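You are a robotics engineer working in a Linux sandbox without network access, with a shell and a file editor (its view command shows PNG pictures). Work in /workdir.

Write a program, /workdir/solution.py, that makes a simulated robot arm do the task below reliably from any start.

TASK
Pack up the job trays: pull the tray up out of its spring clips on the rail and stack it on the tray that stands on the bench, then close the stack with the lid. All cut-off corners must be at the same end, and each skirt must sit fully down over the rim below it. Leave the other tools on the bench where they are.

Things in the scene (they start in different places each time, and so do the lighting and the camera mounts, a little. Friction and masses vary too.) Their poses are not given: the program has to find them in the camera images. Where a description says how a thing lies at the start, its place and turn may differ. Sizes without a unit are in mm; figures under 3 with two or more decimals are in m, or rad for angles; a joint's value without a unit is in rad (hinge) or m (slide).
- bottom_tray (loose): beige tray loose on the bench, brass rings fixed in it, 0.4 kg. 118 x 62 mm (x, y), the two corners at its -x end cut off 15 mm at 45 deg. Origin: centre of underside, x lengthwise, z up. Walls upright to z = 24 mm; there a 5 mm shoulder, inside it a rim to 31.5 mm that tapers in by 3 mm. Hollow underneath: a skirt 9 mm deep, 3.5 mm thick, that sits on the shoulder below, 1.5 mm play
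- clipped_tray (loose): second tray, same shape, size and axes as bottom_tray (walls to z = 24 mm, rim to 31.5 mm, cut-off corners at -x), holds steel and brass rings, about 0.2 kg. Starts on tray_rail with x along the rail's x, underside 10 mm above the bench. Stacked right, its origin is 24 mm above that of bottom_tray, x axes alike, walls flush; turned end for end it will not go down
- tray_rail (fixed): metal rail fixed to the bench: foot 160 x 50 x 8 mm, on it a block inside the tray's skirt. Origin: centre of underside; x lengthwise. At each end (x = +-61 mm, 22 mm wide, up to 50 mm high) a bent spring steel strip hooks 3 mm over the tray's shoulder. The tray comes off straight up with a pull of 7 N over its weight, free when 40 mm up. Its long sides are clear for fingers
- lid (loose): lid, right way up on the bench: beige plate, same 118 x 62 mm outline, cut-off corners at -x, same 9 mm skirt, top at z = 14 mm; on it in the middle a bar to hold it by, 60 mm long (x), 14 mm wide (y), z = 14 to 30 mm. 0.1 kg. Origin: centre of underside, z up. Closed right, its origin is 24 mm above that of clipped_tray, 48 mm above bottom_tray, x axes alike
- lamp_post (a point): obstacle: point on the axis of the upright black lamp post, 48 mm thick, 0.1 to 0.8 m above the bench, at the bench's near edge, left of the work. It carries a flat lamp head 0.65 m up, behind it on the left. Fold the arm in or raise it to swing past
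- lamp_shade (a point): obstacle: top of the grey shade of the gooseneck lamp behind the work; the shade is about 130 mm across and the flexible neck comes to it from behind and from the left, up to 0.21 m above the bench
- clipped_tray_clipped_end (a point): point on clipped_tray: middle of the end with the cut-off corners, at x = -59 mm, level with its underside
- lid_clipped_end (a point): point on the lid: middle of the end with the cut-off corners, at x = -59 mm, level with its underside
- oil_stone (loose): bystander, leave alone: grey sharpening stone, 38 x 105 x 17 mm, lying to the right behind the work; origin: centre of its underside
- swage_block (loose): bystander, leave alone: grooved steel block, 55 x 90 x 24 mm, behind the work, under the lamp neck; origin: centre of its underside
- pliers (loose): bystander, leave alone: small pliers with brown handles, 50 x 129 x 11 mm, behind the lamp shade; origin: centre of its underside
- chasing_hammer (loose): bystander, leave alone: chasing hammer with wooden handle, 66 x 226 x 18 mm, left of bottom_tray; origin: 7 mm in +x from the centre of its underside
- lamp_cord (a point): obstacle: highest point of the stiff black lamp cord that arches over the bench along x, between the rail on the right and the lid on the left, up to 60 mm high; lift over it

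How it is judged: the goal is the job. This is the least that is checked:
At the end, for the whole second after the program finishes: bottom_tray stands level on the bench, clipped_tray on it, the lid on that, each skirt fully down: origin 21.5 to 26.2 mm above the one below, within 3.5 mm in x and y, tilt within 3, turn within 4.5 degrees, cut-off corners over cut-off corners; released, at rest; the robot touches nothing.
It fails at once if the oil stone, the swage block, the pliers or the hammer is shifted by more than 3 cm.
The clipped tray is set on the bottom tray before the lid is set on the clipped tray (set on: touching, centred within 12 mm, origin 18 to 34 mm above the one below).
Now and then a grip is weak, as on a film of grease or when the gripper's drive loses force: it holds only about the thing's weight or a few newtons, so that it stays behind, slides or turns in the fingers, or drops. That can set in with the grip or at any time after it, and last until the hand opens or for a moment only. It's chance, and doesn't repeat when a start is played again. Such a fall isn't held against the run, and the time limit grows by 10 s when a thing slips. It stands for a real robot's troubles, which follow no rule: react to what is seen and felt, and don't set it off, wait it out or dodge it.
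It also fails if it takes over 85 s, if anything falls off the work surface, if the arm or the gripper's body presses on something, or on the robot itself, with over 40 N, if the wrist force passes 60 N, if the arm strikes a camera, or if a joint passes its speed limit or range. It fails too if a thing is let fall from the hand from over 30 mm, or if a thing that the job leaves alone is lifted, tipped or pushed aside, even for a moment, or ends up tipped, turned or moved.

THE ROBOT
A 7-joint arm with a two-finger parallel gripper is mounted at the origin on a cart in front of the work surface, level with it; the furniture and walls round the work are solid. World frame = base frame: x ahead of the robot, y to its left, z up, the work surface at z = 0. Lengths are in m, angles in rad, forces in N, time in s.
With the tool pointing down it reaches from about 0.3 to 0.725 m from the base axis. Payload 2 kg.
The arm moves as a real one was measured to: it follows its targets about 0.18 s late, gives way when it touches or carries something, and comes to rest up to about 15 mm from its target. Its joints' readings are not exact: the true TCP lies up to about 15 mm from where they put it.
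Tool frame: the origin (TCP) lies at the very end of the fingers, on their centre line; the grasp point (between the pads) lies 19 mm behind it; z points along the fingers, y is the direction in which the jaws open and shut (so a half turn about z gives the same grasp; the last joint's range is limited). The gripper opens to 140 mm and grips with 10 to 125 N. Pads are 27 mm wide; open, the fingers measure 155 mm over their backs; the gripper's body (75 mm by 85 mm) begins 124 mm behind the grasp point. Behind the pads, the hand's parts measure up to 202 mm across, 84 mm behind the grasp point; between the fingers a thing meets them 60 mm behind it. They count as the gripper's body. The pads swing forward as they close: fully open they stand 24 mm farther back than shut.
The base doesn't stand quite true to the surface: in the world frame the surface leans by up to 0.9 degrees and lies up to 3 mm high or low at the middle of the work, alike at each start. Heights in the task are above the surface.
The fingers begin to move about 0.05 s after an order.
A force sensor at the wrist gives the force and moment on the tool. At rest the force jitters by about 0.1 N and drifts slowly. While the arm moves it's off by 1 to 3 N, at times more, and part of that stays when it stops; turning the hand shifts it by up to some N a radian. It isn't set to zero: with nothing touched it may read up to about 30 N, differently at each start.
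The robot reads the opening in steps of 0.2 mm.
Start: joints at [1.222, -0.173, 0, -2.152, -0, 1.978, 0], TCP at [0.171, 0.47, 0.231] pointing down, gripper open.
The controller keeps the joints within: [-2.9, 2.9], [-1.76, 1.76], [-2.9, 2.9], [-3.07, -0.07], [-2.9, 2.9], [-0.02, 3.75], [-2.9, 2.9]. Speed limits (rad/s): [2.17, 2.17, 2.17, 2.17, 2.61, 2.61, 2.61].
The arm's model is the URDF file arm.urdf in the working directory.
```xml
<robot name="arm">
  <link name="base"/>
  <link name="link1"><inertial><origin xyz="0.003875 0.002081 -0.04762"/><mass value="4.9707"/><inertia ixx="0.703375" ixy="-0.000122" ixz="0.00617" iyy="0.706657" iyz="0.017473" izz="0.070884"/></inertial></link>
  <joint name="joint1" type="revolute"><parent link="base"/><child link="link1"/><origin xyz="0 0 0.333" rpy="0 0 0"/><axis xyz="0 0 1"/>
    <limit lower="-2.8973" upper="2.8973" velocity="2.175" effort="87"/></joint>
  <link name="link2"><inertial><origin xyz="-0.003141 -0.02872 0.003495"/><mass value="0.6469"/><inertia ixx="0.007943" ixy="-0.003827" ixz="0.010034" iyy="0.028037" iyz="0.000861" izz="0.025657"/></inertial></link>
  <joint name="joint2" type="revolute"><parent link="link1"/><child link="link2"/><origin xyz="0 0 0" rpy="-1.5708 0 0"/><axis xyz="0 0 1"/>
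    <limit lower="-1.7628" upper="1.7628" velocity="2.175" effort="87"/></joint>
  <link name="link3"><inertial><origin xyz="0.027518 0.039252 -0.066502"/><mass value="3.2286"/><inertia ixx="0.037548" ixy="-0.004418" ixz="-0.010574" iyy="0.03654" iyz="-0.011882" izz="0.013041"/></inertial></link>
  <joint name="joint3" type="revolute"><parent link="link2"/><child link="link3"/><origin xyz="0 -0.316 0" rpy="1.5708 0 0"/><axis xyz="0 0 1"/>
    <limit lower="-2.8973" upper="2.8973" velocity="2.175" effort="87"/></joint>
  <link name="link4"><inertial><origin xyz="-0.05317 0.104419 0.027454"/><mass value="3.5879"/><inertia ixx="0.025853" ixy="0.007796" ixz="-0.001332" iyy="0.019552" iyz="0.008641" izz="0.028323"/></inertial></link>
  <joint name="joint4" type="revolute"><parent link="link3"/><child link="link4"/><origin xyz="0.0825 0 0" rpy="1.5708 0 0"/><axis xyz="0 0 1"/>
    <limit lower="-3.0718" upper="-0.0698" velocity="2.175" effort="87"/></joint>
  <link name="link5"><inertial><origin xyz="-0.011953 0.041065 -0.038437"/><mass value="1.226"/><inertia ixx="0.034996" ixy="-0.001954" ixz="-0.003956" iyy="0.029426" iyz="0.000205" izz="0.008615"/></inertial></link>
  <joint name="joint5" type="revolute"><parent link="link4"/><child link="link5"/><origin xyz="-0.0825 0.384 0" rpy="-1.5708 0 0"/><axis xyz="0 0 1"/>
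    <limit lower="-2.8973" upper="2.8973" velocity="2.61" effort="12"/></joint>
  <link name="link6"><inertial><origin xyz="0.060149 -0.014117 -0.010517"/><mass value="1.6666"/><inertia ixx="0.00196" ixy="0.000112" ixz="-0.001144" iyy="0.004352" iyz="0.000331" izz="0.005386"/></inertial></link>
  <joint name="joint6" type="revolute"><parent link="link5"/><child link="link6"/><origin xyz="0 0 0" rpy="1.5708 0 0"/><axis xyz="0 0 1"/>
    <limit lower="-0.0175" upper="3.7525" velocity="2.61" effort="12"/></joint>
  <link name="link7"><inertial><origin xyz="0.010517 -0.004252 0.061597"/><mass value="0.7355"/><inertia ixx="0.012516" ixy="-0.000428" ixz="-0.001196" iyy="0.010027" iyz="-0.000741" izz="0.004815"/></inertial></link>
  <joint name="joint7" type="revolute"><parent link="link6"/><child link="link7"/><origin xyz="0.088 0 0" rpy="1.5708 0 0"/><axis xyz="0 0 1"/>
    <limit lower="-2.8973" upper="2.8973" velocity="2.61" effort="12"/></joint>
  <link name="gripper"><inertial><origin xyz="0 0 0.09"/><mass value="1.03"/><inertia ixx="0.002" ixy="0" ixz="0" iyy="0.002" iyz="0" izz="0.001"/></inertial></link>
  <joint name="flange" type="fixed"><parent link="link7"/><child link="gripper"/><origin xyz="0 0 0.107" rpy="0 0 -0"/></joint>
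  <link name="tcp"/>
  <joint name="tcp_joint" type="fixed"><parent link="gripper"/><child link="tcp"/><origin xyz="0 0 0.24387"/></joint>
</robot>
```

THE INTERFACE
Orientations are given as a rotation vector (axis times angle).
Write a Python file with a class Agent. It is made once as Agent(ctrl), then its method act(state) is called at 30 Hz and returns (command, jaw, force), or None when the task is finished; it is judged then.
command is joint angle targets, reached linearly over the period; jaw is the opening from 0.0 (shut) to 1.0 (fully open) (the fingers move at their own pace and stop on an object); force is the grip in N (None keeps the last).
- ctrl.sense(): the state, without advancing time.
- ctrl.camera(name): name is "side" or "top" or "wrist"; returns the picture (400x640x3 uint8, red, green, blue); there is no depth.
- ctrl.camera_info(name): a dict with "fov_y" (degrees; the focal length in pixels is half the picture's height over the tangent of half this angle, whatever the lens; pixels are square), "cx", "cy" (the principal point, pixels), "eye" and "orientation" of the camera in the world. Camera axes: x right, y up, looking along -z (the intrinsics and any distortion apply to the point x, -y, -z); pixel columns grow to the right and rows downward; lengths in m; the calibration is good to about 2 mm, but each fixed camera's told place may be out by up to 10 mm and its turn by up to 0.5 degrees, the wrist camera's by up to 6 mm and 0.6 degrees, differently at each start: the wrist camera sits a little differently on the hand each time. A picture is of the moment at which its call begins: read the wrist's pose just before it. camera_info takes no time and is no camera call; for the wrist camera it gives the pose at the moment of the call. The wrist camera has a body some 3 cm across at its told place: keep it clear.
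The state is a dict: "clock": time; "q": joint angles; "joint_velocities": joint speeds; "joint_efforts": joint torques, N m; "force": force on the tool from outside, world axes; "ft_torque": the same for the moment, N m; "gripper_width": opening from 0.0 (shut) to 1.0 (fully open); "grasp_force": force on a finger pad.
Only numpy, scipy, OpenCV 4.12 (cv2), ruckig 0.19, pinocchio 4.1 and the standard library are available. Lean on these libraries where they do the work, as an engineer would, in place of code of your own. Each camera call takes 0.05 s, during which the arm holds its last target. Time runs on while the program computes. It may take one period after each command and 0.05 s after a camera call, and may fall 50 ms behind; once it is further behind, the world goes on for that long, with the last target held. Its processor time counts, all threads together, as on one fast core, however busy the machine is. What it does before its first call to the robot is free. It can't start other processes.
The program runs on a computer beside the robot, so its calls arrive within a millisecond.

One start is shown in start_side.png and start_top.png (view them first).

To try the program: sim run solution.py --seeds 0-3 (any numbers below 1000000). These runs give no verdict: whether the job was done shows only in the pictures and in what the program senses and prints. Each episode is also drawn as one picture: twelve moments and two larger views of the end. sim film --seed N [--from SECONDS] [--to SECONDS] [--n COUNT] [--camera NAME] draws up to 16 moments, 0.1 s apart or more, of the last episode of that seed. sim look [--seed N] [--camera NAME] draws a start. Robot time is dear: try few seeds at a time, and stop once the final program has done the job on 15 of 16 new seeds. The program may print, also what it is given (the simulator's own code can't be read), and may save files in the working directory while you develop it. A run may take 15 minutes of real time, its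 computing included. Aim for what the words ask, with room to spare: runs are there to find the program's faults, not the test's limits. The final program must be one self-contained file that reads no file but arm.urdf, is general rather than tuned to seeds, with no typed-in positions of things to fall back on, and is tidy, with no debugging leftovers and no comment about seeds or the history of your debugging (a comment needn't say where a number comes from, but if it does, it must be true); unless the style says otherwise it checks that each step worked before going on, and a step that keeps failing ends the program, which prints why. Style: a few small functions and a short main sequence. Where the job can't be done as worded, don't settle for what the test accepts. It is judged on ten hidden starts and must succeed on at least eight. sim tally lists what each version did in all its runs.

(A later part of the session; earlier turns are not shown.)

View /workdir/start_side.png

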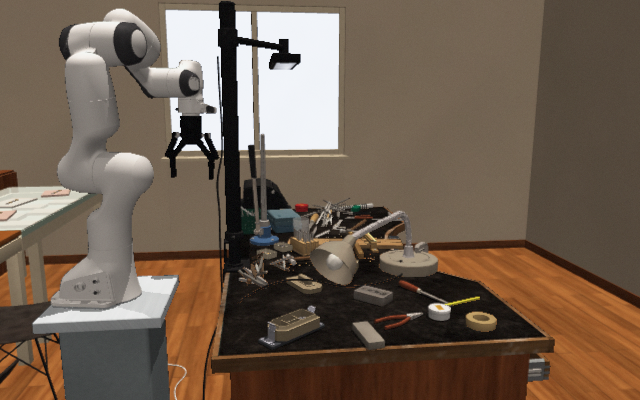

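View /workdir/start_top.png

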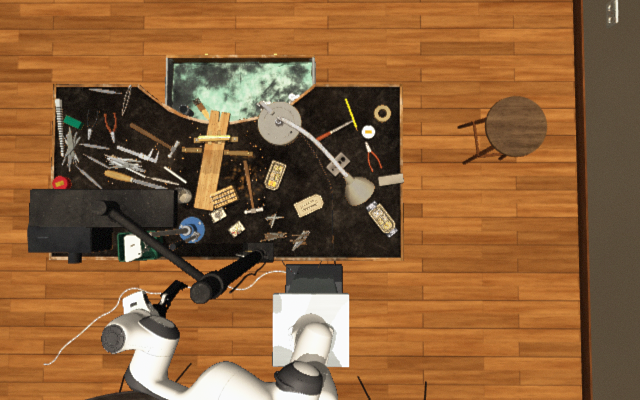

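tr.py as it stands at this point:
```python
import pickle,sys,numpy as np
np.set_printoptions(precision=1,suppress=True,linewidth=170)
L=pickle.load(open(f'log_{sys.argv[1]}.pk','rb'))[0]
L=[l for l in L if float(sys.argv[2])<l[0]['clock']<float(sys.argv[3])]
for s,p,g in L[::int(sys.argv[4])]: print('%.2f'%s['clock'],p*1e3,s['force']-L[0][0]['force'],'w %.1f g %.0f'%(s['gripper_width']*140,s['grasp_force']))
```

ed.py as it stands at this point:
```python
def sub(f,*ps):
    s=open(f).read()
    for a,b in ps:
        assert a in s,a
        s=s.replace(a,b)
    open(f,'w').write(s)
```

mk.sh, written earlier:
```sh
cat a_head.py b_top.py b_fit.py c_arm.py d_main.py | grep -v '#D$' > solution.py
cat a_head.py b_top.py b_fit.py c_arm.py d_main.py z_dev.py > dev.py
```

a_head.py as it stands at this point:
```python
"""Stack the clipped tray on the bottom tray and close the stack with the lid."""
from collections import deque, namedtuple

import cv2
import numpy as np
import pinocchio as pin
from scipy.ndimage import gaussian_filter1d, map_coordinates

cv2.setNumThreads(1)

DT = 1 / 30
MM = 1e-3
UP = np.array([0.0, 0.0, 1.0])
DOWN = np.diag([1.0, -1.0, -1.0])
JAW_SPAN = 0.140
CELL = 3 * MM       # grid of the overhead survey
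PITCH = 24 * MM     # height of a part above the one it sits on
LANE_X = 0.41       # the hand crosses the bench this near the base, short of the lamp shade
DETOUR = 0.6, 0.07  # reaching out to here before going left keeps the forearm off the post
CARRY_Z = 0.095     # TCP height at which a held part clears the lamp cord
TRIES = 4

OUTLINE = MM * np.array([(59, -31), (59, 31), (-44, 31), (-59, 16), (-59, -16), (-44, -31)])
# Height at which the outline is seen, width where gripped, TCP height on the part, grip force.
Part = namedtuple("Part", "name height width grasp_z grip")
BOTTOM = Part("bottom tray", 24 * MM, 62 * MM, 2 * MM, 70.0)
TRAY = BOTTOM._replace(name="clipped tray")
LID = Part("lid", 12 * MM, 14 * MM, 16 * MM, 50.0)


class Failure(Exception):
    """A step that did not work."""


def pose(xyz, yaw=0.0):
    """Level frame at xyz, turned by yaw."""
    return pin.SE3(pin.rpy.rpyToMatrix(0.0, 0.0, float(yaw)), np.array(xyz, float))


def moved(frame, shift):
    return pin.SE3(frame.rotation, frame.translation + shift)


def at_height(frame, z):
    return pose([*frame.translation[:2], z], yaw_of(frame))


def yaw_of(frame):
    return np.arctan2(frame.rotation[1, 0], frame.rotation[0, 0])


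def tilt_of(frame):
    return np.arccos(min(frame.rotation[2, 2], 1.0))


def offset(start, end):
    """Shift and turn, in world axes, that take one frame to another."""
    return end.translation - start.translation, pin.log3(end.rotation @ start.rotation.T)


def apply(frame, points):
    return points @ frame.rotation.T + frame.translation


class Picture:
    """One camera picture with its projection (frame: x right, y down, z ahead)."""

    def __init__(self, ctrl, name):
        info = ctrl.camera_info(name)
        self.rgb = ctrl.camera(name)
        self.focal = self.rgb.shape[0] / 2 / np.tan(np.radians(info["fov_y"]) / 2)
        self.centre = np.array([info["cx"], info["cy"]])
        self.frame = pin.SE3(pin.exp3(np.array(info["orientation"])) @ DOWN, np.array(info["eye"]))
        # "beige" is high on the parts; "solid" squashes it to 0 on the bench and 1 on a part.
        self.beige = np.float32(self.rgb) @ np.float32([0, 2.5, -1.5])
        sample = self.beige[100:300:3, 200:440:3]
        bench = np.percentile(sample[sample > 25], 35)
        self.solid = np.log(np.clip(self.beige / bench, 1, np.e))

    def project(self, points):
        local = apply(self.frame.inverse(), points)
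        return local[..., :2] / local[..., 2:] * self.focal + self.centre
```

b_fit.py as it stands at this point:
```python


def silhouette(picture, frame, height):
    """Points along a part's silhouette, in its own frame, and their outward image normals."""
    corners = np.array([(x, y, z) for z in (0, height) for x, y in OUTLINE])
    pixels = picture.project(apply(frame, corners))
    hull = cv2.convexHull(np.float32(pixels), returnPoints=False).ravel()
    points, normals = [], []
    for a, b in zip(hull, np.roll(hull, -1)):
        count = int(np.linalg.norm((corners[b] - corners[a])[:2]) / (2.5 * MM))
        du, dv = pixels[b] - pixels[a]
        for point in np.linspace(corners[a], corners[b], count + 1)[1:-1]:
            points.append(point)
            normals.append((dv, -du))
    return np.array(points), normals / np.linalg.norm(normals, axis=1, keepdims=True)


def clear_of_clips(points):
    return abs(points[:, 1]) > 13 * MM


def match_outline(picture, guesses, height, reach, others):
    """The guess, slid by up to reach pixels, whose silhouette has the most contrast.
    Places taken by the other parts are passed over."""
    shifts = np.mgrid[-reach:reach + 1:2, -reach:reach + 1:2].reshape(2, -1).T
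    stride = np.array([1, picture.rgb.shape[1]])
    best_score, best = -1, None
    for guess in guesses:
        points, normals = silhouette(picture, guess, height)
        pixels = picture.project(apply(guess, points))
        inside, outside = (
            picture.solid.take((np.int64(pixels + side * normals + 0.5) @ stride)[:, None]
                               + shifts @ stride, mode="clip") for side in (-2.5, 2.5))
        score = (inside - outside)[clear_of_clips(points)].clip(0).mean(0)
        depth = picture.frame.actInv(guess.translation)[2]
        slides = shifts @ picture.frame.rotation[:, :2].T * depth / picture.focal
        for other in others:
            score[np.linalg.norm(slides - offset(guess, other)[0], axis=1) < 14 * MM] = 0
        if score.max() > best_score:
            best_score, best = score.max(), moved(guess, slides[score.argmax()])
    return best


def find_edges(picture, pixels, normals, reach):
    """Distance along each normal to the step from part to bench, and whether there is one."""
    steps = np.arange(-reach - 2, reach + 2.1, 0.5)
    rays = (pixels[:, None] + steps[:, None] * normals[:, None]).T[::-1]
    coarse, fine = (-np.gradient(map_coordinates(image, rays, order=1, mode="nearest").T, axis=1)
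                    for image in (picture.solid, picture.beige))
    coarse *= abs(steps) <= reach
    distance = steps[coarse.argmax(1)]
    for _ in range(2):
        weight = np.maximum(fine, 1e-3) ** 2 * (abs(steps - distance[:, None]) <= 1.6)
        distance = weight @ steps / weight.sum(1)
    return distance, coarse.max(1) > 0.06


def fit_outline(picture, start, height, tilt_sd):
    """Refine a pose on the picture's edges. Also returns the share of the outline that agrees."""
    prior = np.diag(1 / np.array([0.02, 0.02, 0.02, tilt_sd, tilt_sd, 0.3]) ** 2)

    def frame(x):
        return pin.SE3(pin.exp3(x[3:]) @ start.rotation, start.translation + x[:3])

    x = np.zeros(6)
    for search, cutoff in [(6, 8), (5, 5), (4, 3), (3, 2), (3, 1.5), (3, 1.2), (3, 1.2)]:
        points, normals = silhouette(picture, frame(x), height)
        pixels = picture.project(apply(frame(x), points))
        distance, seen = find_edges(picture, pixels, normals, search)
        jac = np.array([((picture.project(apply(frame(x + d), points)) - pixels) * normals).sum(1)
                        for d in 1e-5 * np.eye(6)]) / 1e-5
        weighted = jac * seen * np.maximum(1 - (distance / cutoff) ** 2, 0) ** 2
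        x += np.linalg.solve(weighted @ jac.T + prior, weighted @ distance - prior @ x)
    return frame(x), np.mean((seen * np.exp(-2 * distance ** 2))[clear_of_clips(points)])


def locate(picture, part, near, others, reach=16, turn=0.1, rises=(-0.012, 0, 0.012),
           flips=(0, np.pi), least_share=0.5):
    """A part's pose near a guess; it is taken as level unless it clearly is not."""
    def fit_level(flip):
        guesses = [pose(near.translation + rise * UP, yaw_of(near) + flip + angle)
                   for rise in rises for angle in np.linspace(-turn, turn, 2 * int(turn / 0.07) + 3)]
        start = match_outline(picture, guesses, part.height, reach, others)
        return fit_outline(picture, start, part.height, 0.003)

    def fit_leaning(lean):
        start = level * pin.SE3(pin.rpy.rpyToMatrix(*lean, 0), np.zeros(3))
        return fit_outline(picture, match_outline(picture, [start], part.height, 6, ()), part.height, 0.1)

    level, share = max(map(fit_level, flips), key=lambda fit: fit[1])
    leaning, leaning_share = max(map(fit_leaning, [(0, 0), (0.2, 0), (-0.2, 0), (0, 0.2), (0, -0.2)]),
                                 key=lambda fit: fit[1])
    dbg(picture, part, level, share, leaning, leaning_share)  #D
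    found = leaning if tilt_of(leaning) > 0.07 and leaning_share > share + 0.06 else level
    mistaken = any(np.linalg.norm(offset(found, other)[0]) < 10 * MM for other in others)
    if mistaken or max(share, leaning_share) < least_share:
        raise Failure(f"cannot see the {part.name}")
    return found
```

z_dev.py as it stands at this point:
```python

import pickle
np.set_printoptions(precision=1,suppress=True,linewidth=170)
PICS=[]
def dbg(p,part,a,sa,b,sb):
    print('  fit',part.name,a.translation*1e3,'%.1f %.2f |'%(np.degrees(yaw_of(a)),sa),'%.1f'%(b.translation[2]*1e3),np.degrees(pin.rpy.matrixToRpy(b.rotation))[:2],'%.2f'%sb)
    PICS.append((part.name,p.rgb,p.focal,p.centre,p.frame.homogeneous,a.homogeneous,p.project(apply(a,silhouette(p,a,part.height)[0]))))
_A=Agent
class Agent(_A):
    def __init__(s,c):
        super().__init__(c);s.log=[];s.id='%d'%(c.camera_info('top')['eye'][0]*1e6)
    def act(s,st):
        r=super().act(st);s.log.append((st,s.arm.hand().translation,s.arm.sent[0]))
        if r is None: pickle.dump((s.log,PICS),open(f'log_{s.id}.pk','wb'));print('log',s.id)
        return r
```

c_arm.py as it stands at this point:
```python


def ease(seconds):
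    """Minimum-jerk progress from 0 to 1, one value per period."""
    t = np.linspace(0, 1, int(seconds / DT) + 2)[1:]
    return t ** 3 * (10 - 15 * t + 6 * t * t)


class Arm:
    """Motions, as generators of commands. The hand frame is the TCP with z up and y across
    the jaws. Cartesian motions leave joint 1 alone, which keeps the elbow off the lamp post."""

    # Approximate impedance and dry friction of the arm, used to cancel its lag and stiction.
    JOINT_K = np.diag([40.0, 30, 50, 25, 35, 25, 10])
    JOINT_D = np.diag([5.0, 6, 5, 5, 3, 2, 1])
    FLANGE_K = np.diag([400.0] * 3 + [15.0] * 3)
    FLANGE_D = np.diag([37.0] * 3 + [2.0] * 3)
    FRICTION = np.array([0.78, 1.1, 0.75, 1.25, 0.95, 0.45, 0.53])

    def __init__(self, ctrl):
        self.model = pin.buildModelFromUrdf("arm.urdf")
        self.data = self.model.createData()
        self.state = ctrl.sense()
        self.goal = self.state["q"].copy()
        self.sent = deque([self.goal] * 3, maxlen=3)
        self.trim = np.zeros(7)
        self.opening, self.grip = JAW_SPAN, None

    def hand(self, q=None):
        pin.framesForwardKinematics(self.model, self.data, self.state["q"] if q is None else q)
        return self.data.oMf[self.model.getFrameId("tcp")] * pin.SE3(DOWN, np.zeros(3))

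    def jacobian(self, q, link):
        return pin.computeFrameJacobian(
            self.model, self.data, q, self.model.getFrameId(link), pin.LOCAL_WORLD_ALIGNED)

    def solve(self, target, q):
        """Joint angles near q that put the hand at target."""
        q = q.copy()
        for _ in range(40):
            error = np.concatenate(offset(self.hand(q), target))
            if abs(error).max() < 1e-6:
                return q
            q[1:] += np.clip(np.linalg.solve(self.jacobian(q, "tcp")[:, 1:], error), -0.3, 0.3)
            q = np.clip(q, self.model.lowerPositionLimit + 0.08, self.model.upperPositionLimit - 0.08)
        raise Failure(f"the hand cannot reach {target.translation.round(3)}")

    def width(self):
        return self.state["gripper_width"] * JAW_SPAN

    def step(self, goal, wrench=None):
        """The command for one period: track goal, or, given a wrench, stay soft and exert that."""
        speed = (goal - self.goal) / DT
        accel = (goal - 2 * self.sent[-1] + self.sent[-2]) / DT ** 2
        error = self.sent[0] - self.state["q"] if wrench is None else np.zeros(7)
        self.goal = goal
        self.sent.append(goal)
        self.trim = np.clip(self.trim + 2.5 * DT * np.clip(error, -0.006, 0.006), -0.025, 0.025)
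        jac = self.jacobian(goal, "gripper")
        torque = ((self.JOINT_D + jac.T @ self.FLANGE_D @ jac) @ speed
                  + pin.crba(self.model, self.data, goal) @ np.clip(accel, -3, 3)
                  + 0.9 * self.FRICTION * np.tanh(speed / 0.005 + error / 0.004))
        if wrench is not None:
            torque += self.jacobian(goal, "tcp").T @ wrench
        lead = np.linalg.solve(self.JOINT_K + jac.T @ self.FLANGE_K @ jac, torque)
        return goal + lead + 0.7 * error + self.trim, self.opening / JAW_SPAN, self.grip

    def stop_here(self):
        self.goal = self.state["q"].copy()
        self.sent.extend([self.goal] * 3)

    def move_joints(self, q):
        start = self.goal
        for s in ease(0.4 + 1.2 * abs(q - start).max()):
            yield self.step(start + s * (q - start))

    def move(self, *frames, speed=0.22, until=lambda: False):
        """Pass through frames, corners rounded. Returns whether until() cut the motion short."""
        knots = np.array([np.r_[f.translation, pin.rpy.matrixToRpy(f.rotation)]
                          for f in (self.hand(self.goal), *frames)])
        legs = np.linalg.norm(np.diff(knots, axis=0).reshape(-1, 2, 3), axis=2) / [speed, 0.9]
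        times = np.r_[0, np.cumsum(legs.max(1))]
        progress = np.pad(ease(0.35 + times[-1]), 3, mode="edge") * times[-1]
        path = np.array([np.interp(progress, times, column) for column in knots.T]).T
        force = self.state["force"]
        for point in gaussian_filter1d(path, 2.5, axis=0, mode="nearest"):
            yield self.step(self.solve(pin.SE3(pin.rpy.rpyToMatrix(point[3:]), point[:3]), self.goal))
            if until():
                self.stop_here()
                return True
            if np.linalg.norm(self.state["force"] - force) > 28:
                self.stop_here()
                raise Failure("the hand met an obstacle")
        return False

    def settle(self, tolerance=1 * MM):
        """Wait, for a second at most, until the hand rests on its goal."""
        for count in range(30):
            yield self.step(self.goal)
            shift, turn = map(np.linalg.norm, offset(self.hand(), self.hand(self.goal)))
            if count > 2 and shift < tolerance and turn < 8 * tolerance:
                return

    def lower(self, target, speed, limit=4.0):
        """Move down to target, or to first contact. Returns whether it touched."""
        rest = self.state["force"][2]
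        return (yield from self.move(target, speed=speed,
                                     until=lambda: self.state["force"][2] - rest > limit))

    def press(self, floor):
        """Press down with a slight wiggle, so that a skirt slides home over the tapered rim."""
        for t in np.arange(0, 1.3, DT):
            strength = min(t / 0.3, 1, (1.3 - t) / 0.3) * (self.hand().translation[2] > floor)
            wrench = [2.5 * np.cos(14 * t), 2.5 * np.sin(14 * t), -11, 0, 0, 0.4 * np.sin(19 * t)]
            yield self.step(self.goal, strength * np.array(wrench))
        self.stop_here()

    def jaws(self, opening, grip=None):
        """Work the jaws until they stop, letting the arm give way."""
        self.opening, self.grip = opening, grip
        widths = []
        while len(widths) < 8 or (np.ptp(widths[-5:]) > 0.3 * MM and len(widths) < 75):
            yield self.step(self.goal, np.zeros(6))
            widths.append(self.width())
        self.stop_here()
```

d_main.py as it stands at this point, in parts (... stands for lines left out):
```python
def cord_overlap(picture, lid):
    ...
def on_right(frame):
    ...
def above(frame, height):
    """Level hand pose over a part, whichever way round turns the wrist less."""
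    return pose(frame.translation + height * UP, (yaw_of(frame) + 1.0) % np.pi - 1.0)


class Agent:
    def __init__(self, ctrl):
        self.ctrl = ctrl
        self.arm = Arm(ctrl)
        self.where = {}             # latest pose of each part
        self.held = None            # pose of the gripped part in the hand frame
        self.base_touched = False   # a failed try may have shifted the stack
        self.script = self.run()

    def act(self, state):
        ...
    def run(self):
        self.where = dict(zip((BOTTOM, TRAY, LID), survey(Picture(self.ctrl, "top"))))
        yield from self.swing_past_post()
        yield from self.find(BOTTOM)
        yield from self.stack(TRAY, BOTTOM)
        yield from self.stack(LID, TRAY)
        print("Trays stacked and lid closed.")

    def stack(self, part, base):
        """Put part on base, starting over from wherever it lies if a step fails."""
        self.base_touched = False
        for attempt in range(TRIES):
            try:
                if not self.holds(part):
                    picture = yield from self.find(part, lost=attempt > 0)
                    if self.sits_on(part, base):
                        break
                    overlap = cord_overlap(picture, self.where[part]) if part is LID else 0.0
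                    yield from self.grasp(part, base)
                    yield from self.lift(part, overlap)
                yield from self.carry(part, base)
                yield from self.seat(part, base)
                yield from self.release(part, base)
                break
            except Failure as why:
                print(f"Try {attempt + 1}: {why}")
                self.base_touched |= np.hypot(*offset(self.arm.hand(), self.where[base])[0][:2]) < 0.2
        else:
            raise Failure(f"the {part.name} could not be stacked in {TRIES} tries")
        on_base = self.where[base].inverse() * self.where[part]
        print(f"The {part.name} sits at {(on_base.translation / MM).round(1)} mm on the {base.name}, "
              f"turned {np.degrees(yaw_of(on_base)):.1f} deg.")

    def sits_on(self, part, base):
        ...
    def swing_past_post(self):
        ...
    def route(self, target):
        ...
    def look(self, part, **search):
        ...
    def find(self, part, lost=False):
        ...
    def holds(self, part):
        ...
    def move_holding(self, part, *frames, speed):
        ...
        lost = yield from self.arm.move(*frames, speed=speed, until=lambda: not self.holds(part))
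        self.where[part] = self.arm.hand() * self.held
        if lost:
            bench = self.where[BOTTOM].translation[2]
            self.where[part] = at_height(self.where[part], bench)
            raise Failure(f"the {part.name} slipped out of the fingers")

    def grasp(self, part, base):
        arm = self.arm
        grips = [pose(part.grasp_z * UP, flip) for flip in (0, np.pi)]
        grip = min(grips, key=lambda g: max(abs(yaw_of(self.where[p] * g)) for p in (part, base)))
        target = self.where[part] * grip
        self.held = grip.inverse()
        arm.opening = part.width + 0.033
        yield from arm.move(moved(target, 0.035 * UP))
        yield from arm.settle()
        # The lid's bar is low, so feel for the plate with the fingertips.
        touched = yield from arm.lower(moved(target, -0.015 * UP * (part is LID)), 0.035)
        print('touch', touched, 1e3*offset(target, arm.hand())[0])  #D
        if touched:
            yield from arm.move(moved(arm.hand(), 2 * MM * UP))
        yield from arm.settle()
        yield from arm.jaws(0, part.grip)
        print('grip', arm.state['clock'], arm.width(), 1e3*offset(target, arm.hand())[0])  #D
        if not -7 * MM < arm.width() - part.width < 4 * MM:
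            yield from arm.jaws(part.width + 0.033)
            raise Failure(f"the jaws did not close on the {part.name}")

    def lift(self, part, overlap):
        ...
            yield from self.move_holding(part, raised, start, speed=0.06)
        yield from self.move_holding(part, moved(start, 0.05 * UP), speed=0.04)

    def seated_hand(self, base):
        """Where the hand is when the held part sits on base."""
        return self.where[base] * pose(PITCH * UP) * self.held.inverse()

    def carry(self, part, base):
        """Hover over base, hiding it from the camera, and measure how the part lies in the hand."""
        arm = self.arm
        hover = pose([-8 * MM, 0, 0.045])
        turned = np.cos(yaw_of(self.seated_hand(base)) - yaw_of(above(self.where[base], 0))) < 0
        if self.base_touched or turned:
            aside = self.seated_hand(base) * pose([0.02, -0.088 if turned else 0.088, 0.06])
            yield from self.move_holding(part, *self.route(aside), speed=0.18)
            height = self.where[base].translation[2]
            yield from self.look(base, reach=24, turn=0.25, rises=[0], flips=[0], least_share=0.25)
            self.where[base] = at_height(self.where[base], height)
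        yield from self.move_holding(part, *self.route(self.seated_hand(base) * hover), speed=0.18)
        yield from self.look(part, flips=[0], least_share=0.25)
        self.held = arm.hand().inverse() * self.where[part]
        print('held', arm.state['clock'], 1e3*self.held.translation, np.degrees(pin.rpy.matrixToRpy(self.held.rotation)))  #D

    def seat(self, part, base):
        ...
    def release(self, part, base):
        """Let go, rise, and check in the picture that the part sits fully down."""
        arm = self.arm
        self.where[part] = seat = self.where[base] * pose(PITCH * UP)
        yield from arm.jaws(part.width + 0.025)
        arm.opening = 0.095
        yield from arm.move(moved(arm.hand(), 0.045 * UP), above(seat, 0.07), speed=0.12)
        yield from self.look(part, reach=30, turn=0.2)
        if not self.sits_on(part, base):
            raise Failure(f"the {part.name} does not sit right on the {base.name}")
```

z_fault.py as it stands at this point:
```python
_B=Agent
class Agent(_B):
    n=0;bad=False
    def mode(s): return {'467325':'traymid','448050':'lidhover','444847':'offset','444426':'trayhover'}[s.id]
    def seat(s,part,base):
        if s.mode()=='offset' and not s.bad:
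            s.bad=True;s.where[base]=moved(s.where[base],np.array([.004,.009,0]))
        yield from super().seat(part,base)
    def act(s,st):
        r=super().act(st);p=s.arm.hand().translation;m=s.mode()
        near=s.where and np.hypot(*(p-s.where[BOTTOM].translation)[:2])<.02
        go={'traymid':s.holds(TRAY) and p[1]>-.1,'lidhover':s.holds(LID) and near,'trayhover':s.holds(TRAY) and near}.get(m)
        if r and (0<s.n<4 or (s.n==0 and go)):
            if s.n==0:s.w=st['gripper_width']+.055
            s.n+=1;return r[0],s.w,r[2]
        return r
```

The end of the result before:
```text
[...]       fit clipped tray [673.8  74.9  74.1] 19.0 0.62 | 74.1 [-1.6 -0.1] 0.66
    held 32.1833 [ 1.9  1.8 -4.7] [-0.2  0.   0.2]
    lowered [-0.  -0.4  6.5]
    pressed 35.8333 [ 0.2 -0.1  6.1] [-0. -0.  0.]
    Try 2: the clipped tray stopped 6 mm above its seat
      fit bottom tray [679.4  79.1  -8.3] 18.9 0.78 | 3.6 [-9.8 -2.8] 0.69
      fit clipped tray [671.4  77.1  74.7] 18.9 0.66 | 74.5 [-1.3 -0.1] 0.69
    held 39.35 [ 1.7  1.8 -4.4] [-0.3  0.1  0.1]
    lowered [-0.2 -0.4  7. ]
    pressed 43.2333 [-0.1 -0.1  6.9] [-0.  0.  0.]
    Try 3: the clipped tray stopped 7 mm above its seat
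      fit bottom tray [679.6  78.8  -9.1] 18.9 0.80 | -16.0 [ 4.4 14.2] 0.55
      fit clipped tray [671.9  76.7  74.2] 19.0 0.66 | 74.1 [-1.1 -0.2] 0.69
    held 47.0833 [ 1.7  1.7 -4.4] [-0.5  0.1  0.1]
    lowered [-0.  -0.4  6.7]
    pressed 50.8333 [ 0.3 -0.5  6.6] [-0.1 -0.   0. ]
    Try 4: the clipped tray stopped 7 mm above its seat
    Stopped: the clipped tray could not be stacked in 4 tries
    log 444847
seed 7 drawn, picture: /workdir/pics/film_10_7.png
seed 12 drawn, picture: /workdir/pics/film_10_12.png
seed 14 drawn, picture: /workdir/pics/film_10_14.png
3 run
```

```bash
cd /workdir; cat > sh2.py <<'E'
import pickle,sys,cv2,numpy as np
c=[]
for a in sys.argv[1:]:
    f,k=a.split(':');p=pickle.load(open(f'log_{f}.pk','rb'))[1][int(k)]
    im=p[1][...,::-1].copy()
    for u in p[-1][::2]: cv2.circle(im,tuple(np.int32(u+.5)),1,(0,0,255),-1)
    c.append(im)
while len(c)%3:c.append(0*c[0])
cv2.imwrite('m.png',np.vstack([np.hstack(c[i:i+3]) for i in range(0,len(c),3)]))
E
python3 sh2.py 467325:4 467325:5 467325:7 444847:5 444847:6 444847:7; python3 tr.py 467325 27 29.6 5;echo; python3 tr.py 467325 36.8 40 2; cp log_444847.pk log_off.pk
```

View /workdir/m.png

View /workdir/pics/film_10_12.png

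```text
27.02 [410.7 -52.8  45.2] [0. 0. 0.] w 94.9 g 0
27.19 [410.8 -52.8  45.4] [-0.1  0.1 -0. ] w 94.9 g 0
27.36 [410.8 -52.8  45.4] [-0.2  0.1 -0. ] w 94.9 g 0
27.52 [410.7 -52.6  45.1] [-0.1  0.3  0.1] w 94.9 g 0
27.69 [411.2 -52.4  41.1] [-0.  -0.1  0.5] w 94.9 g 0
27.86 [411.  -52.4  32.2] [-0.1  0.1  0.4] w 94.9 g 0
28.02 [411.2 -52.1  31. ] [-1.  -1.3  1.5] w 94.9 g 1
28.19 [411.  -52.4  31.8] [-0.6 -0.1  0.3] w 94.9 g 0
28.36 [410.7 -52.4  31.7] [-0.2  0.   0.3] w 94.9 g 0
28.52 [410.6 -52.3  31.7] [-0.2  0.2  0.3] w 94.9 g 0
28.69 [410.2 -54.6  31.9] [-22.6 -19.9  29.6] w 85.7 g 22
28.86 [403.6 -70.   38.1] [-10.9  -0.6  19.2] w 45.6 g 57
29.02 [410.2 -50.   45.9] [0.6 2.4 0.7] w 2.1 g 0
29.19 [410.1 -48.2  40. ] [-0.2  0.6  0.1] w 0.0 g 0
29.36 [409.2 -48.7  37.5] [-0.5  0.1  0.5] w 26.6 g 0
29.52 [409.2 -48.7  37.5] [ 1.1  2.  -0.7] w 68.2 g 2

36.83 [405.1 -63.8   6. ] [0. 0. 0.] w 94.9 g 0
36.90 [405.1 -63.9   5.4] [0.  0.1 0.1] w 94.9 g 0
36.97 [405.1 -63.9   5. ] [0.1 0.  0.2] w 94.9 g 0
37.03 [405.1 -63.9   4.9] [ 0.2 -0.1  0.2] w 94.9 g 0
37.10 [405.1 -63.9   4.9] [ 0.1 -0.2  0. ] w 94.9 g 0
37.17 [405.1 -63.9   4.9] [ 0.2 -0.   0. ] w 94.9 g 0
37.23 [405.1 -63.9   4.9] [ 0.4 -0.2  0. ] w 94.9 g 0
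37.30 [405.1 -63.9   4.9] [ 0.3 -0.  -0.4] w 85.0 g 0
37.37 [405.1 -64.    4.9] [ -4.1 -14.3  12. ] w 68.8 g 10
37.43 [405.2 -66.7   6.4] [ 1.5 -7.1 -5. ] w 60.8 g 70
37.50 [405.2 -67.    6.4] [ 0.2 -2.8  0.9] w 60.6 g 69
37.57 [405.2 -67.    6.4] [ 0.  -3.2  1.2] w 60.6 g 69
37.63 [405.2 -67.1   6.4] [ 0.1 -3.1  1.2] w 60.3 g 69
37.70 [405.2 -67.2   6.4] [ 0.7 -0.8  0.9] w 60.3 g 69
37.77 [405.2 -67.2   6.4] [ 1.  -0.7  0.3] w 60.3 g 69
37.83 [405.3 -67.2   6.4] [ 1.2 -1.3 -1.2] w 60.3 g 70
37.90 [405.3 -67.2   6.4] [ 2.4 -1.8 -3. ] w 60.3 g 70
37.97 [405.3 -67.2   6.5] [ 2.9 -1.7 -5.2] w 60.3 g 70
38.03 [405.4 -67.3   6.5] [ 3.  -1.6 -6.8] w 60.1 g 70
38.10 [405.5 -67.3   6.6] [ 3.  -1.3 -8.8] w 60.1 g 70
38.17 [405.5 -67.3   6.7] [  4.1  -1.3 -12.8] w 60.1 g 71
38.23 [405.5 -67.3   6.7] [  5.6  -1.3 -17.6] w 60.1 g 72
38.30 [405.5 -67.3   6.9] [  7.5  -1.5 -23.8] w 59.9 g 72
38.37 [405.5 -67.4   7. ] [  9.6  -1.5 -30.3] w 59.9 g 73
38.43 [405.4 -67.4   6.6] [ 3.5  0.1 -6.1] w 59.9 g 75
38.50 [405.4 -67.4   6.6] [ 2.3  0.3 -6.7] w 59.9 g 75
38.57 [405.4 -67.4   6.6] [ 2.4  0.3 -6.6] w 59.9 g 75
38.63 [405.4 -67.4   6.6] [ 3.4 -0.4 -7.7] w 59.9 g 75
38.70 [405.5 -67.4   6.6] [  4.1  -0.8 -10.3] w 59.9 g 74
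38.77 [405.6 -67.5   6.7] [  4.5  -1.  -14.4] w 59.9 g 74
38.83 [405.6 -67.5   6.8] [  6.5  -1.  -20.9] w 59.9 g 73
38.90 [405.6 -67.5   7. ] [  9.1  -1.4 -29.9] w 59.7 g 73
38.97 [405.6 -67.5   7.2] [ 12.9  -1.7 -43.6] w 59.7 g 75
39.03 [405.6 -67.5   7.5] [ 17.1  -2.1 -57.1] w 59.5 g 76
```

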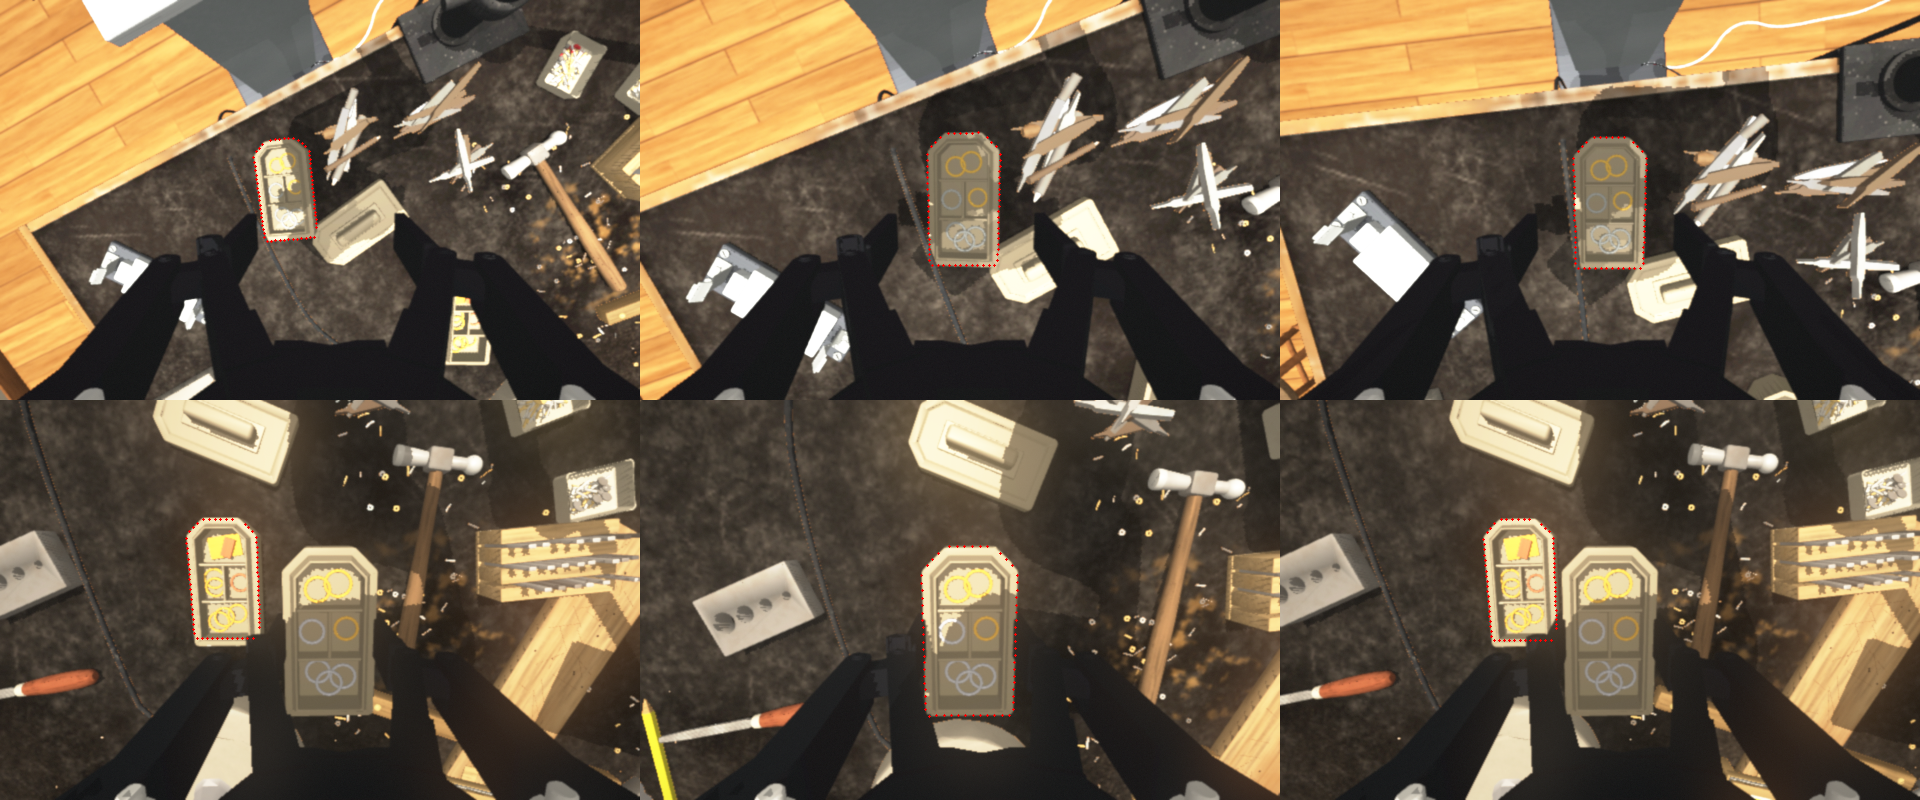

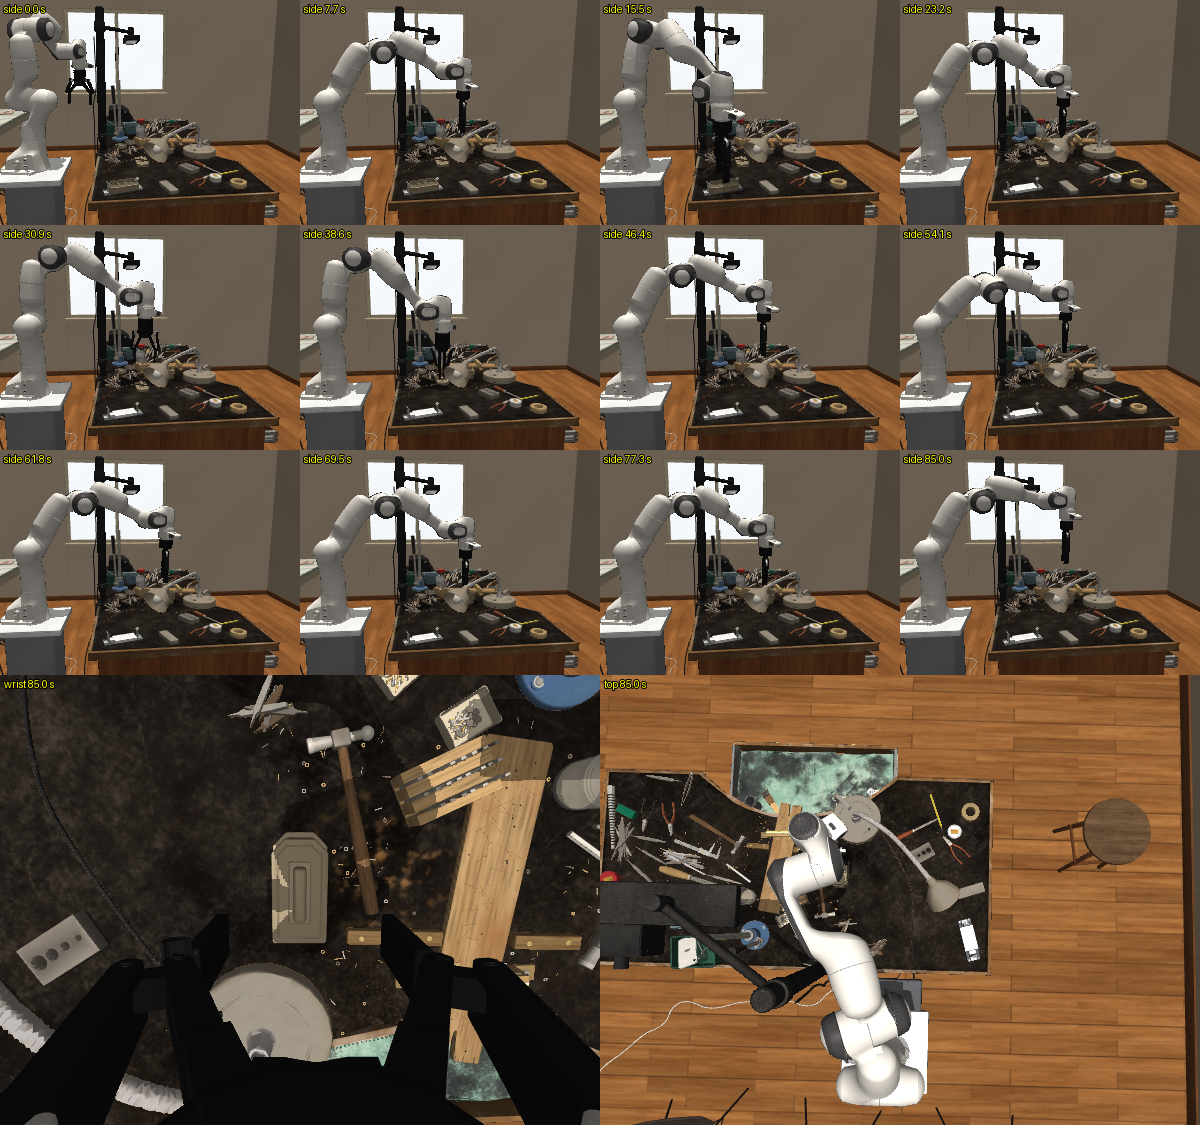

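```bash
cd /workdir; python3 - <<'E'
from ed import sub
sub('a_head.py',('14 * MM, 16 * MM','14 * MM, 12 * MM'),('TRIES = 4','LOOK_OPENING = 0.095\nGRIP_SHIFTS = 0, 0, 0.02, -0.02  # where along the part each successive try grips it'))
sub('b_fit.py',('start, height, tilt_sd):','start, height, tilt_sd=0.003, from_aside=False):'),
('''that agrees."""''','''that agrees.
    From aside an unlit wall blends into the bench, so only top edges count and z is kept."""
    z_sd = 1e-5 if from_aside else 0.02'''),
('0.02, 0.02, 0.02, tilt','0.02, 0.02, z_sd, tilt'),
('''        jac = np.array''','''        if from_aside:
            seen &= np.isclose(points[:, 2], height)
        jac = np.array'''),
('part.height, 0.003)','part.height)'),
('''    found = leaning if tilt_of(leaning) > 0.07 and leaning_share > share + 0.06 else level''','''    tilt = tilt_of(leaning)
    found = leaning if tilt > 0.07 and leaning_share > share + 0.03 + 0.4 * tilt else level'''))
sub('c_arm.py',('''> 28:
                self.stop_here()
''','''> 22:
                self.stop_here()
                self.trim[:] = 0
                for _ in range(15):
                    yield self.step(self.goal, np.zeros(6))
'''))
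s=open('d_main.py').read()
a=s.index('            aside = ');b=s.index('        yield from self.move_holding(part, *self.route(self.seated')
s=s[:a]+'            yield from self.look_past(part, base, -1 if turned else 1)\n'+s[b:]
open('d_main.py','w').write(s.replace('0.095','LOOK_OPENING'))
sub('d_main.py',('    def carry(','''    def look_past(self, part, base, side):
        """Measure base again, with the held part moved aside."""
        aside = self.seated_hand(base) * pose([0.02, 0.088 * side, 0.06])
        yield from self.move_holding(part, *self.route(aside), speed=0.18)
        yield from self.arm.settle()
        picture = Picture(self.ctrl, "wrist")
        known = self.where[base]
        start = at_height(match_outline(picture, [known], base.height, 24, ()), known.translation[2])
        found, share = fit_outline(picture, start, base.height, from_aside=True)
        dbg(picture, base, found, share, known, 0)  #D
        if share < 0.2:
            raise Failure(f"cannot see the {base.name}")
        self.where[base] = found

    def carry('''),
('for attempt in range(TRIES):','for attempt, along in enumerate(GRIP_SHIFTS):'),('{TRIES}','{len(GRIP_SHIFTS)}'),
('self.grasp(part, base)','self.grasp(part, base, along)'),
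('''def grasp(self, part, base):
''','''def grasp(self, part, base, along):
        """Grip part across its width, the way round that also suits the wrist over base."""
'''),('pose(part.grasp_z * UP, flip)','pose([along, 0, part.grasp_z], flip)'),('part.width + 0.033','part.width + JAW_ROOM'),('part.width + 0.025','part.width + JAW_ROOM'),
('-0.015 * UP','-0.012 * UP'),
('''        if touched:
''','''        if touched and offset(target, arm.hand())[0][2] > 10 * MM:
            yield from arm.move(moved(target, 0.06 * UP))
            raise Failure(f"something blocks the fingers at the {part.name}")
        if touched:
'''),
('''    """Level hand pose over a part, whichever way round turns the wrist less."""
    return pose(frame.translation + height * UP, (yaw_of(frame) + 1.0) % np.pi - 1.0)''','''    """Level hand pose over a part, with the camera inside its outline so that no wall shows."""
    yaw = (yaw_of(frame) + 1.0) % np.pi - 1.0
    return pose(frame.translation + height * UP, yaw) * pose([10 * MM, 0, 0])'''))
E
sed -i "s/'traymid':s.holds(TRAY) and p\[1\]>-.1/'traymid':s.holds(TRAY) and p[1]>-.04 and p[0]>.45/" z_fault.py
sh mk.sh; cat dev.py z_fault.py > fault.py
cat > t2.py <<'E'
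exec(open('dev.py').read())
P=pickle.load(open('log_off.pk','rb'))[1]
class C:
    def __init__(s,p): s.p=p
    def camera_info(s,n): p=s.p;return dict(fov_y=np.degrees(2*np.arctan(200/p[2])),cx=p[3][0],cy=p[3][1],eye=p[4][:3,3],orientation=pin.log3(p[4][:3,:3]@DOWN))
    def camera(s,n): return s.p[1]
K=pin.SE3(P[1][5]);print(K.translation*1e3)
for k in (5,7,9):
  for d in (pose([0,0,0]),pose([.01,-.008,0],.1)):
    p=Picture(C(P[k]),'');f,s=fit_outline(p,at_height(match_outline(p,[K*d],.024,24,()),K.translation[2]),.024,from_aside=True);print(f.translation*1e3,np.degrees(yaw_of(f)),s)
E
python3 t2.py
```

```text
[673.9  83.5   5.8]
[679.   84.4   5.8] 18.89435985890989 0.45868475608345516
[679.   84.4   5.8] 18.897240463323904 0.4586784535449958
[678.   84.    5.8] 18.96978633725131 0.45587587987035444
[678.   84.    5.8] 18.971788028910236 0.45587177420757413
[678.1  84.1   5.8] 18.930312920576053 0.4512212442398351
[678.1  84.1   5.8] 18.93210004449393 0.4512029254061221
```

```bash
cd /workdir; cat >> b_fit.py <<'E'


def bench_drift(first, second, spot):
    """Apparent shift of the bench's grain round spot between two pictures: the arm's error."""
    x, y = np.mgrid[-140:141, -140:141] * MM
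    grains = []
    for picture in (first, second):
        pixels = np.float32(picture.project(spot + np.dstack([x, y, 0 * x])))
        grey, solid = (cv2.remap(image, pixels, None, cv2.INTER_LINEAR)
                       for image in (np.float32(picture.rgb).mean(2), picture.solid))
        grey = np.log(grey + 5)
        grain = cv2.GaussianBlur(grey, None, 1) - cv2.GaussianBlur(grey, None, 3)
        bare = cv2.erode(np.uint8((solid < 0.7) & (abs(grain) < 0.14)), np.ones((9, 9)))
        grains.append(np.clip(grain, -0.05, 0.05) * bare)
    score = cv2.matchTemplate(grains[1], grains[0][12:-12, 12:-12], cv2.TM_CCORR_NORMED)
    print('drift', np.array(np.unravel_index(score.argmax(), score.shape)) - 12, score.max(), np.percentile(score,90))  #D
    return np.r_[np.array(np.unravel_index(score.argmax(), score.shape)) - 12, 0] * MM
E
sh mk.sh; cat >> t2.py <<'E'
for k in (0,4,5,7,9): bench_drift(Picture(C(P[1]),''),Picture(C(P[k]),''),K.translation)
P=pickle.load(open('log_471455.pk','rb'))[1]
for k in (0,6,7,9,11): bench_drift(Picture(C(P[1]),''),Picture(C(P[k]),''),P[1][5][:3,3])
E
python3 t2.py | tail -10
```

```text
drift [1 0] 0.641232 0.05152727
drift [0 0] 0.5477512 0.043926306
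drift [5 1] 0.45442155 0.03656197
drift [4 0] 0.44729826 0.037413456
drift [4 1] 0.45907125 0.032033645
drift [ 1 -1] 0.6225747 0.039077327
drift [0 0] 0.5181548 0.035507526
drift [ 0 -1] 0.6966917 0.05397901
drift [-4  6] 0.38201654 0.04036335
drift [ 1 -1] 0.6324475 0.0518202
```

```bash
cd /workdir; python3 - <<'E'
from ed import sub
sub('a_head.py',('LOOK_OPENING = 0.095','LOOK_OPENING = 0.095\nJAW_ROOM = 26 * MM  # opening beyond a part\'s width when taking it or letting it go'))
sub('d_main.py',('        yield from self.find(BOTTOM)','        self.bench_view = yield from self.find(BOTTOM)'),
('        self.script =','        self.bench_view = None      # picture from straight above the bottom tray\n        self.script ='),
('        self.where[base] = found\n','''        drift = bench_drift(self.bench_view, picture, self.where[BOTTOM].translation)
        self.where[base] = moved(found, -drift)
'''))
E
sh mk.sh; cat dev.py z_fault.py > fault.py; sim run fault.py --seeds 7,12,14
```

```text
seed 7: ran (36.37 s, 3.33 s of it while the program computed)
  peaks (forces smoothed over 0.04 s; joint_speed as a share of its limit): {'wrist_N': 12.42, 'joint_speed': 0.71}
  printed:
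      fit bottom tray [671.4  74.2   7.5] -24.3 0.95 | 7.0 [-0.2 -1.2] 0.96
      fit bottom tray [669.9  74.6   7. ] -24.1 0.94 | 6.4 [ 0.5 -1.1] 0.95
      fit clipped tray [ 446.4 -264.6   13.3] 37.9 0.82 | 12.0 [-3.9 -0.8] 0.85
      fit clipped tray [ 445.9 -265.6   12.3] 38.1 0.91 | 12.6 [-0.5  0.6] 0.91
    touch False [ 0.1 -0.6  0.5]
    grip 17.5583 0.058658 [-0.6  0.6  0.8]
    Try 1: the clipped tray slipped out of the fingers
      fit clipped tray [496.6  -1.3  -6.9] 102.4 0.97 | -7.8 [-4.2  1.3] 0.97
      fit clipped tray [491.8   7.3  -7.3] 102.8 0.94 | -7.6 [-0.1 -0.7] 0.94
    Try 2: cannot see the clipped tray
      fit clipped tray [492.8   5.1  -6.4] 102.6 0.95 | -6.5 [-1.5 -1.3] 0.96
    Try 3: cannot see the clipped tray
      fit clipped tray [492.8   5.   -6.6] 102.7 0.95 | -6.7 [-0.9 -0.6] 0.95
      fit clipped tray [492.1   7.4  -6.8] 102.9 0.96 | -6.8 [-0.8 -0. ] 0.97
    Try 4: cannot see the clipped tray
    Stopped: the clipped tray could not be stacked in 4 tries
    log 467325
seed 12: ran (61.89 s, 1.86 s of it while the program computed)
  peaks (forces smoothed over 0.04 s; joint_speed as a share of its limit): {'wrist_N': 11.45, 'joint_speed': 0.67}
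  printed:
      fit bottom tray [673.8 182.1  10.9] 1.0 0.93 | 10.6 [-0.9 -0.7] 0.94
      fit bottom tray [672.4 182.5  10. ] 1.0 0.90 | 9.2 [-0.8 -1.5] 0.93
      fit clipped tray [ 424.5 -313.8   18. ] 16.9 0.72 | 15.8 [-4.4 -1. ] 0.77
      fit clipped tray [ 423.3 -314.6   15.4] 17.1 0.79 | 16.3 [-1.   1.7] 0.83
    touch False [ 0.1 -0.6  0.5]
    grip 17.0917 0.058236 [-0.   0.8  0.9]
      fit clipped tray [666.1 182.2  76.3] 0.9 0.64 | 75.8 [-1.2 -1.1] 0.70
    held 23.4583 [ 1.4 -0.1 -5.2] [-0.  -0.1  0.1]
    lowered [ 0.3  0.1 -0.5]
    pressed 27.5417 [ 1.   0.2 -0.8] [ 0.1 -0.1 -0. ]
      fit clipped tray [673.7 181.1  34.5] 0.2 0.89 | 33.3 [-1.  -2.4] 0.93
    The clipped tray sits at [ 1.3 -1.4 24.5] mm on the bottom tray, turned -0.8 deg.
      fit lid [536.2  11.3   9.2] 96.6 0.92 | 10.2 [-1.6  1.9] 0.96
      fit lid [534.8  11.6   8.3] 96.7 0.92 | 9.3 [-1.7  1.6] 0.96
    touch True [ 0.2  0.3 -3.8]
    grip 36.8583 0.011183 [ 0.6  0.2 -1.4]
    Try 1: the lid slipped out of the fingers
      fit lid [667.2 181.   68.2] -0.4 0.72 | 68.3 [-2.6 -1.7] 0.81
      fit lid [666.4 182.1  65.3] -0.4 0.74 | 64.0 [-6.1 -4.3] 0.88
    touch True [-0.   0.1 -3.4]
    grip 50.375 0.011183 [1.3 0.2 0.3]
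      fit clipped tray [677.8 181.6  34.5] -0.6 0.49 | 34.5 [-0. -0.] 0.00
    drift [4 1] 0.54463327 0.041704852
      fit lid [664.2 181.3 103.3] -0.7 0.51 | 102.4 [ 1.1 -2.4] 0.57
    held 55.425 [ -1.6   0.7 -12.4] [-0.   0.1 -0. ]
    lowered [0.2 0.6 0.6]
    pressed 58.9083 [-0.1  0.8 -0.2] [ 0.  0. -0.]
      fit lid [674.7 179.2  59.4] -0.4 0.90 | 58.5 [-0. -2.] 0.93
    The lid sits at [ 1.  -1.4 24.9] mm on the clipped tray, turned 0.2 deg.
    Trays stacked and lid closed.
    log 448050
seed 14: ran (67.0 s, 1.87 s of it while the program computed)
  peaks (forces smoothed over 0.04 s; joint_speed as a share of its limit): {'wrist_N': 9.93, 'joint_speed': 0.57}
  printed:
      fit bottom tray [675.4  82.9   6.5] 19.3 0.94 | 6.2 [-1.5 -1.3] 0.96
      fit bottom tray [673.9  83.1   6.2] 19.5 0.94 | 6.1 [-0.8 -0.3] 0.95
      fit clipped tray [ 497.8 -306.4   12.4] 37.5 0.66 | 12.2 [-6.7  4. ] 0.71
      fit clipped tray [ 496.5 -307.2   12.5] 37.3 0.85 | 13.3 [-0.3  2.1] 0.89
    touch False [ 0.1 -0.7  0.6]
    grip 17.9917 0.058658 [ 0.2 -0.6  1.1]
      fit clipped tray [667.5  83.   73.4] 19.5 0.65 | 73.3 [-1.3 -0.1] 0.68
    held 24.3917 [ 2.   1.9 -4.6] [-0.1 -0.1  0.1]
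    lowered [ 0.8 -0.5  4.8]
    pressed 28.6083 [ 0.8 -0.7  4.5] [-0.1 -0.1 -0.1]
      fit clipped tray [679.4  88.   35. ] 18.3 0.68 | 35.1 [0.  4.7] 0.82
    Try 1: the clipped tray does not sit right on the bottom tray
      fit clipped tray [678.8  84.   43.9] 18.8 0.58 | 51.0 [ 4.2 -3.4] 0.54
      fit clipped tray [677.1  86.3  40.5] 19.1 0.55 | 38.1 [0.3 8.9] 0.84
    touch False [-0.1  0.9  0.6]
    grip 38.2583 0.058236 [0.3 0.4 1.4]
      fit bottom tray [678.6  84.8   6.2] 19.0 0.48 | 6.2 [-0. -0.] 0.00
    drift [5 1] 0.41799718 0.02633701
      fit clipped tray [668.8  85.6  65.7] 19.4 0.42 | 68.2 [-1.5 -5.9] 0.73
    held 43.4417 [ 1.8  1.4 -9.2] [-1.6 -5.8 -0.5]
    lowered [-0.4  0.5 -0.4]
    pressed 47.2917 [-0.3  0.4 -0.5] [ 0.  -0.   0.1]
      fit clipped tray [674.3  83.3  30.5] 18.8 0.94 | 29.9 [-0.9 -1.1] 0.96
    The clipped tray sits at [ 0.5 -0.7 24.3] mm on the bottom tray, turned -0.2 deg.
      fit lid [538.3  47.4   5.7] 87.9 0.95 | 6.0 [-1.8  0.9] 0.96
      fit lid [536.8  47.9   4.8] 88.0 0.95 | 5.3 [-2.   0.5] 0.97
    touch True [0.1 0.6 0.1]
    grip 55.6667 0.010972 [0.6 0.3 2.6]
      fit lid [667.2  82.6  97.7] 18.7 0.59 | 97.6 [-0.5 -0.4] 0.59
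    held 60.6 [  1.3   1.5 -14.3] [ 0. -0. -0.]
    lowered [0.1 0.1 0.6]
    pressed 64.0167 [ 0.   0.2 -0.1] [0. 0. 0.]
      fit lid [675.3  82.1  55.4] 18.6 0.93 | 54.6 [-1.6 -1.5] 0.97
    The lid sits at [ 0.6 -1.5 24.8] mm on the clipped tray, turned -0.1 deg.
    Trays stacked and lid closed.
    log 444847
seed 7 drawn, picture: /workdir/pics/film_13_7.png
seed 12 drawn, picture: /workdir/pics/film_13_12.png
seed 14 drawn, picture: /workdir/pics/film_13_14.png
3 run
```

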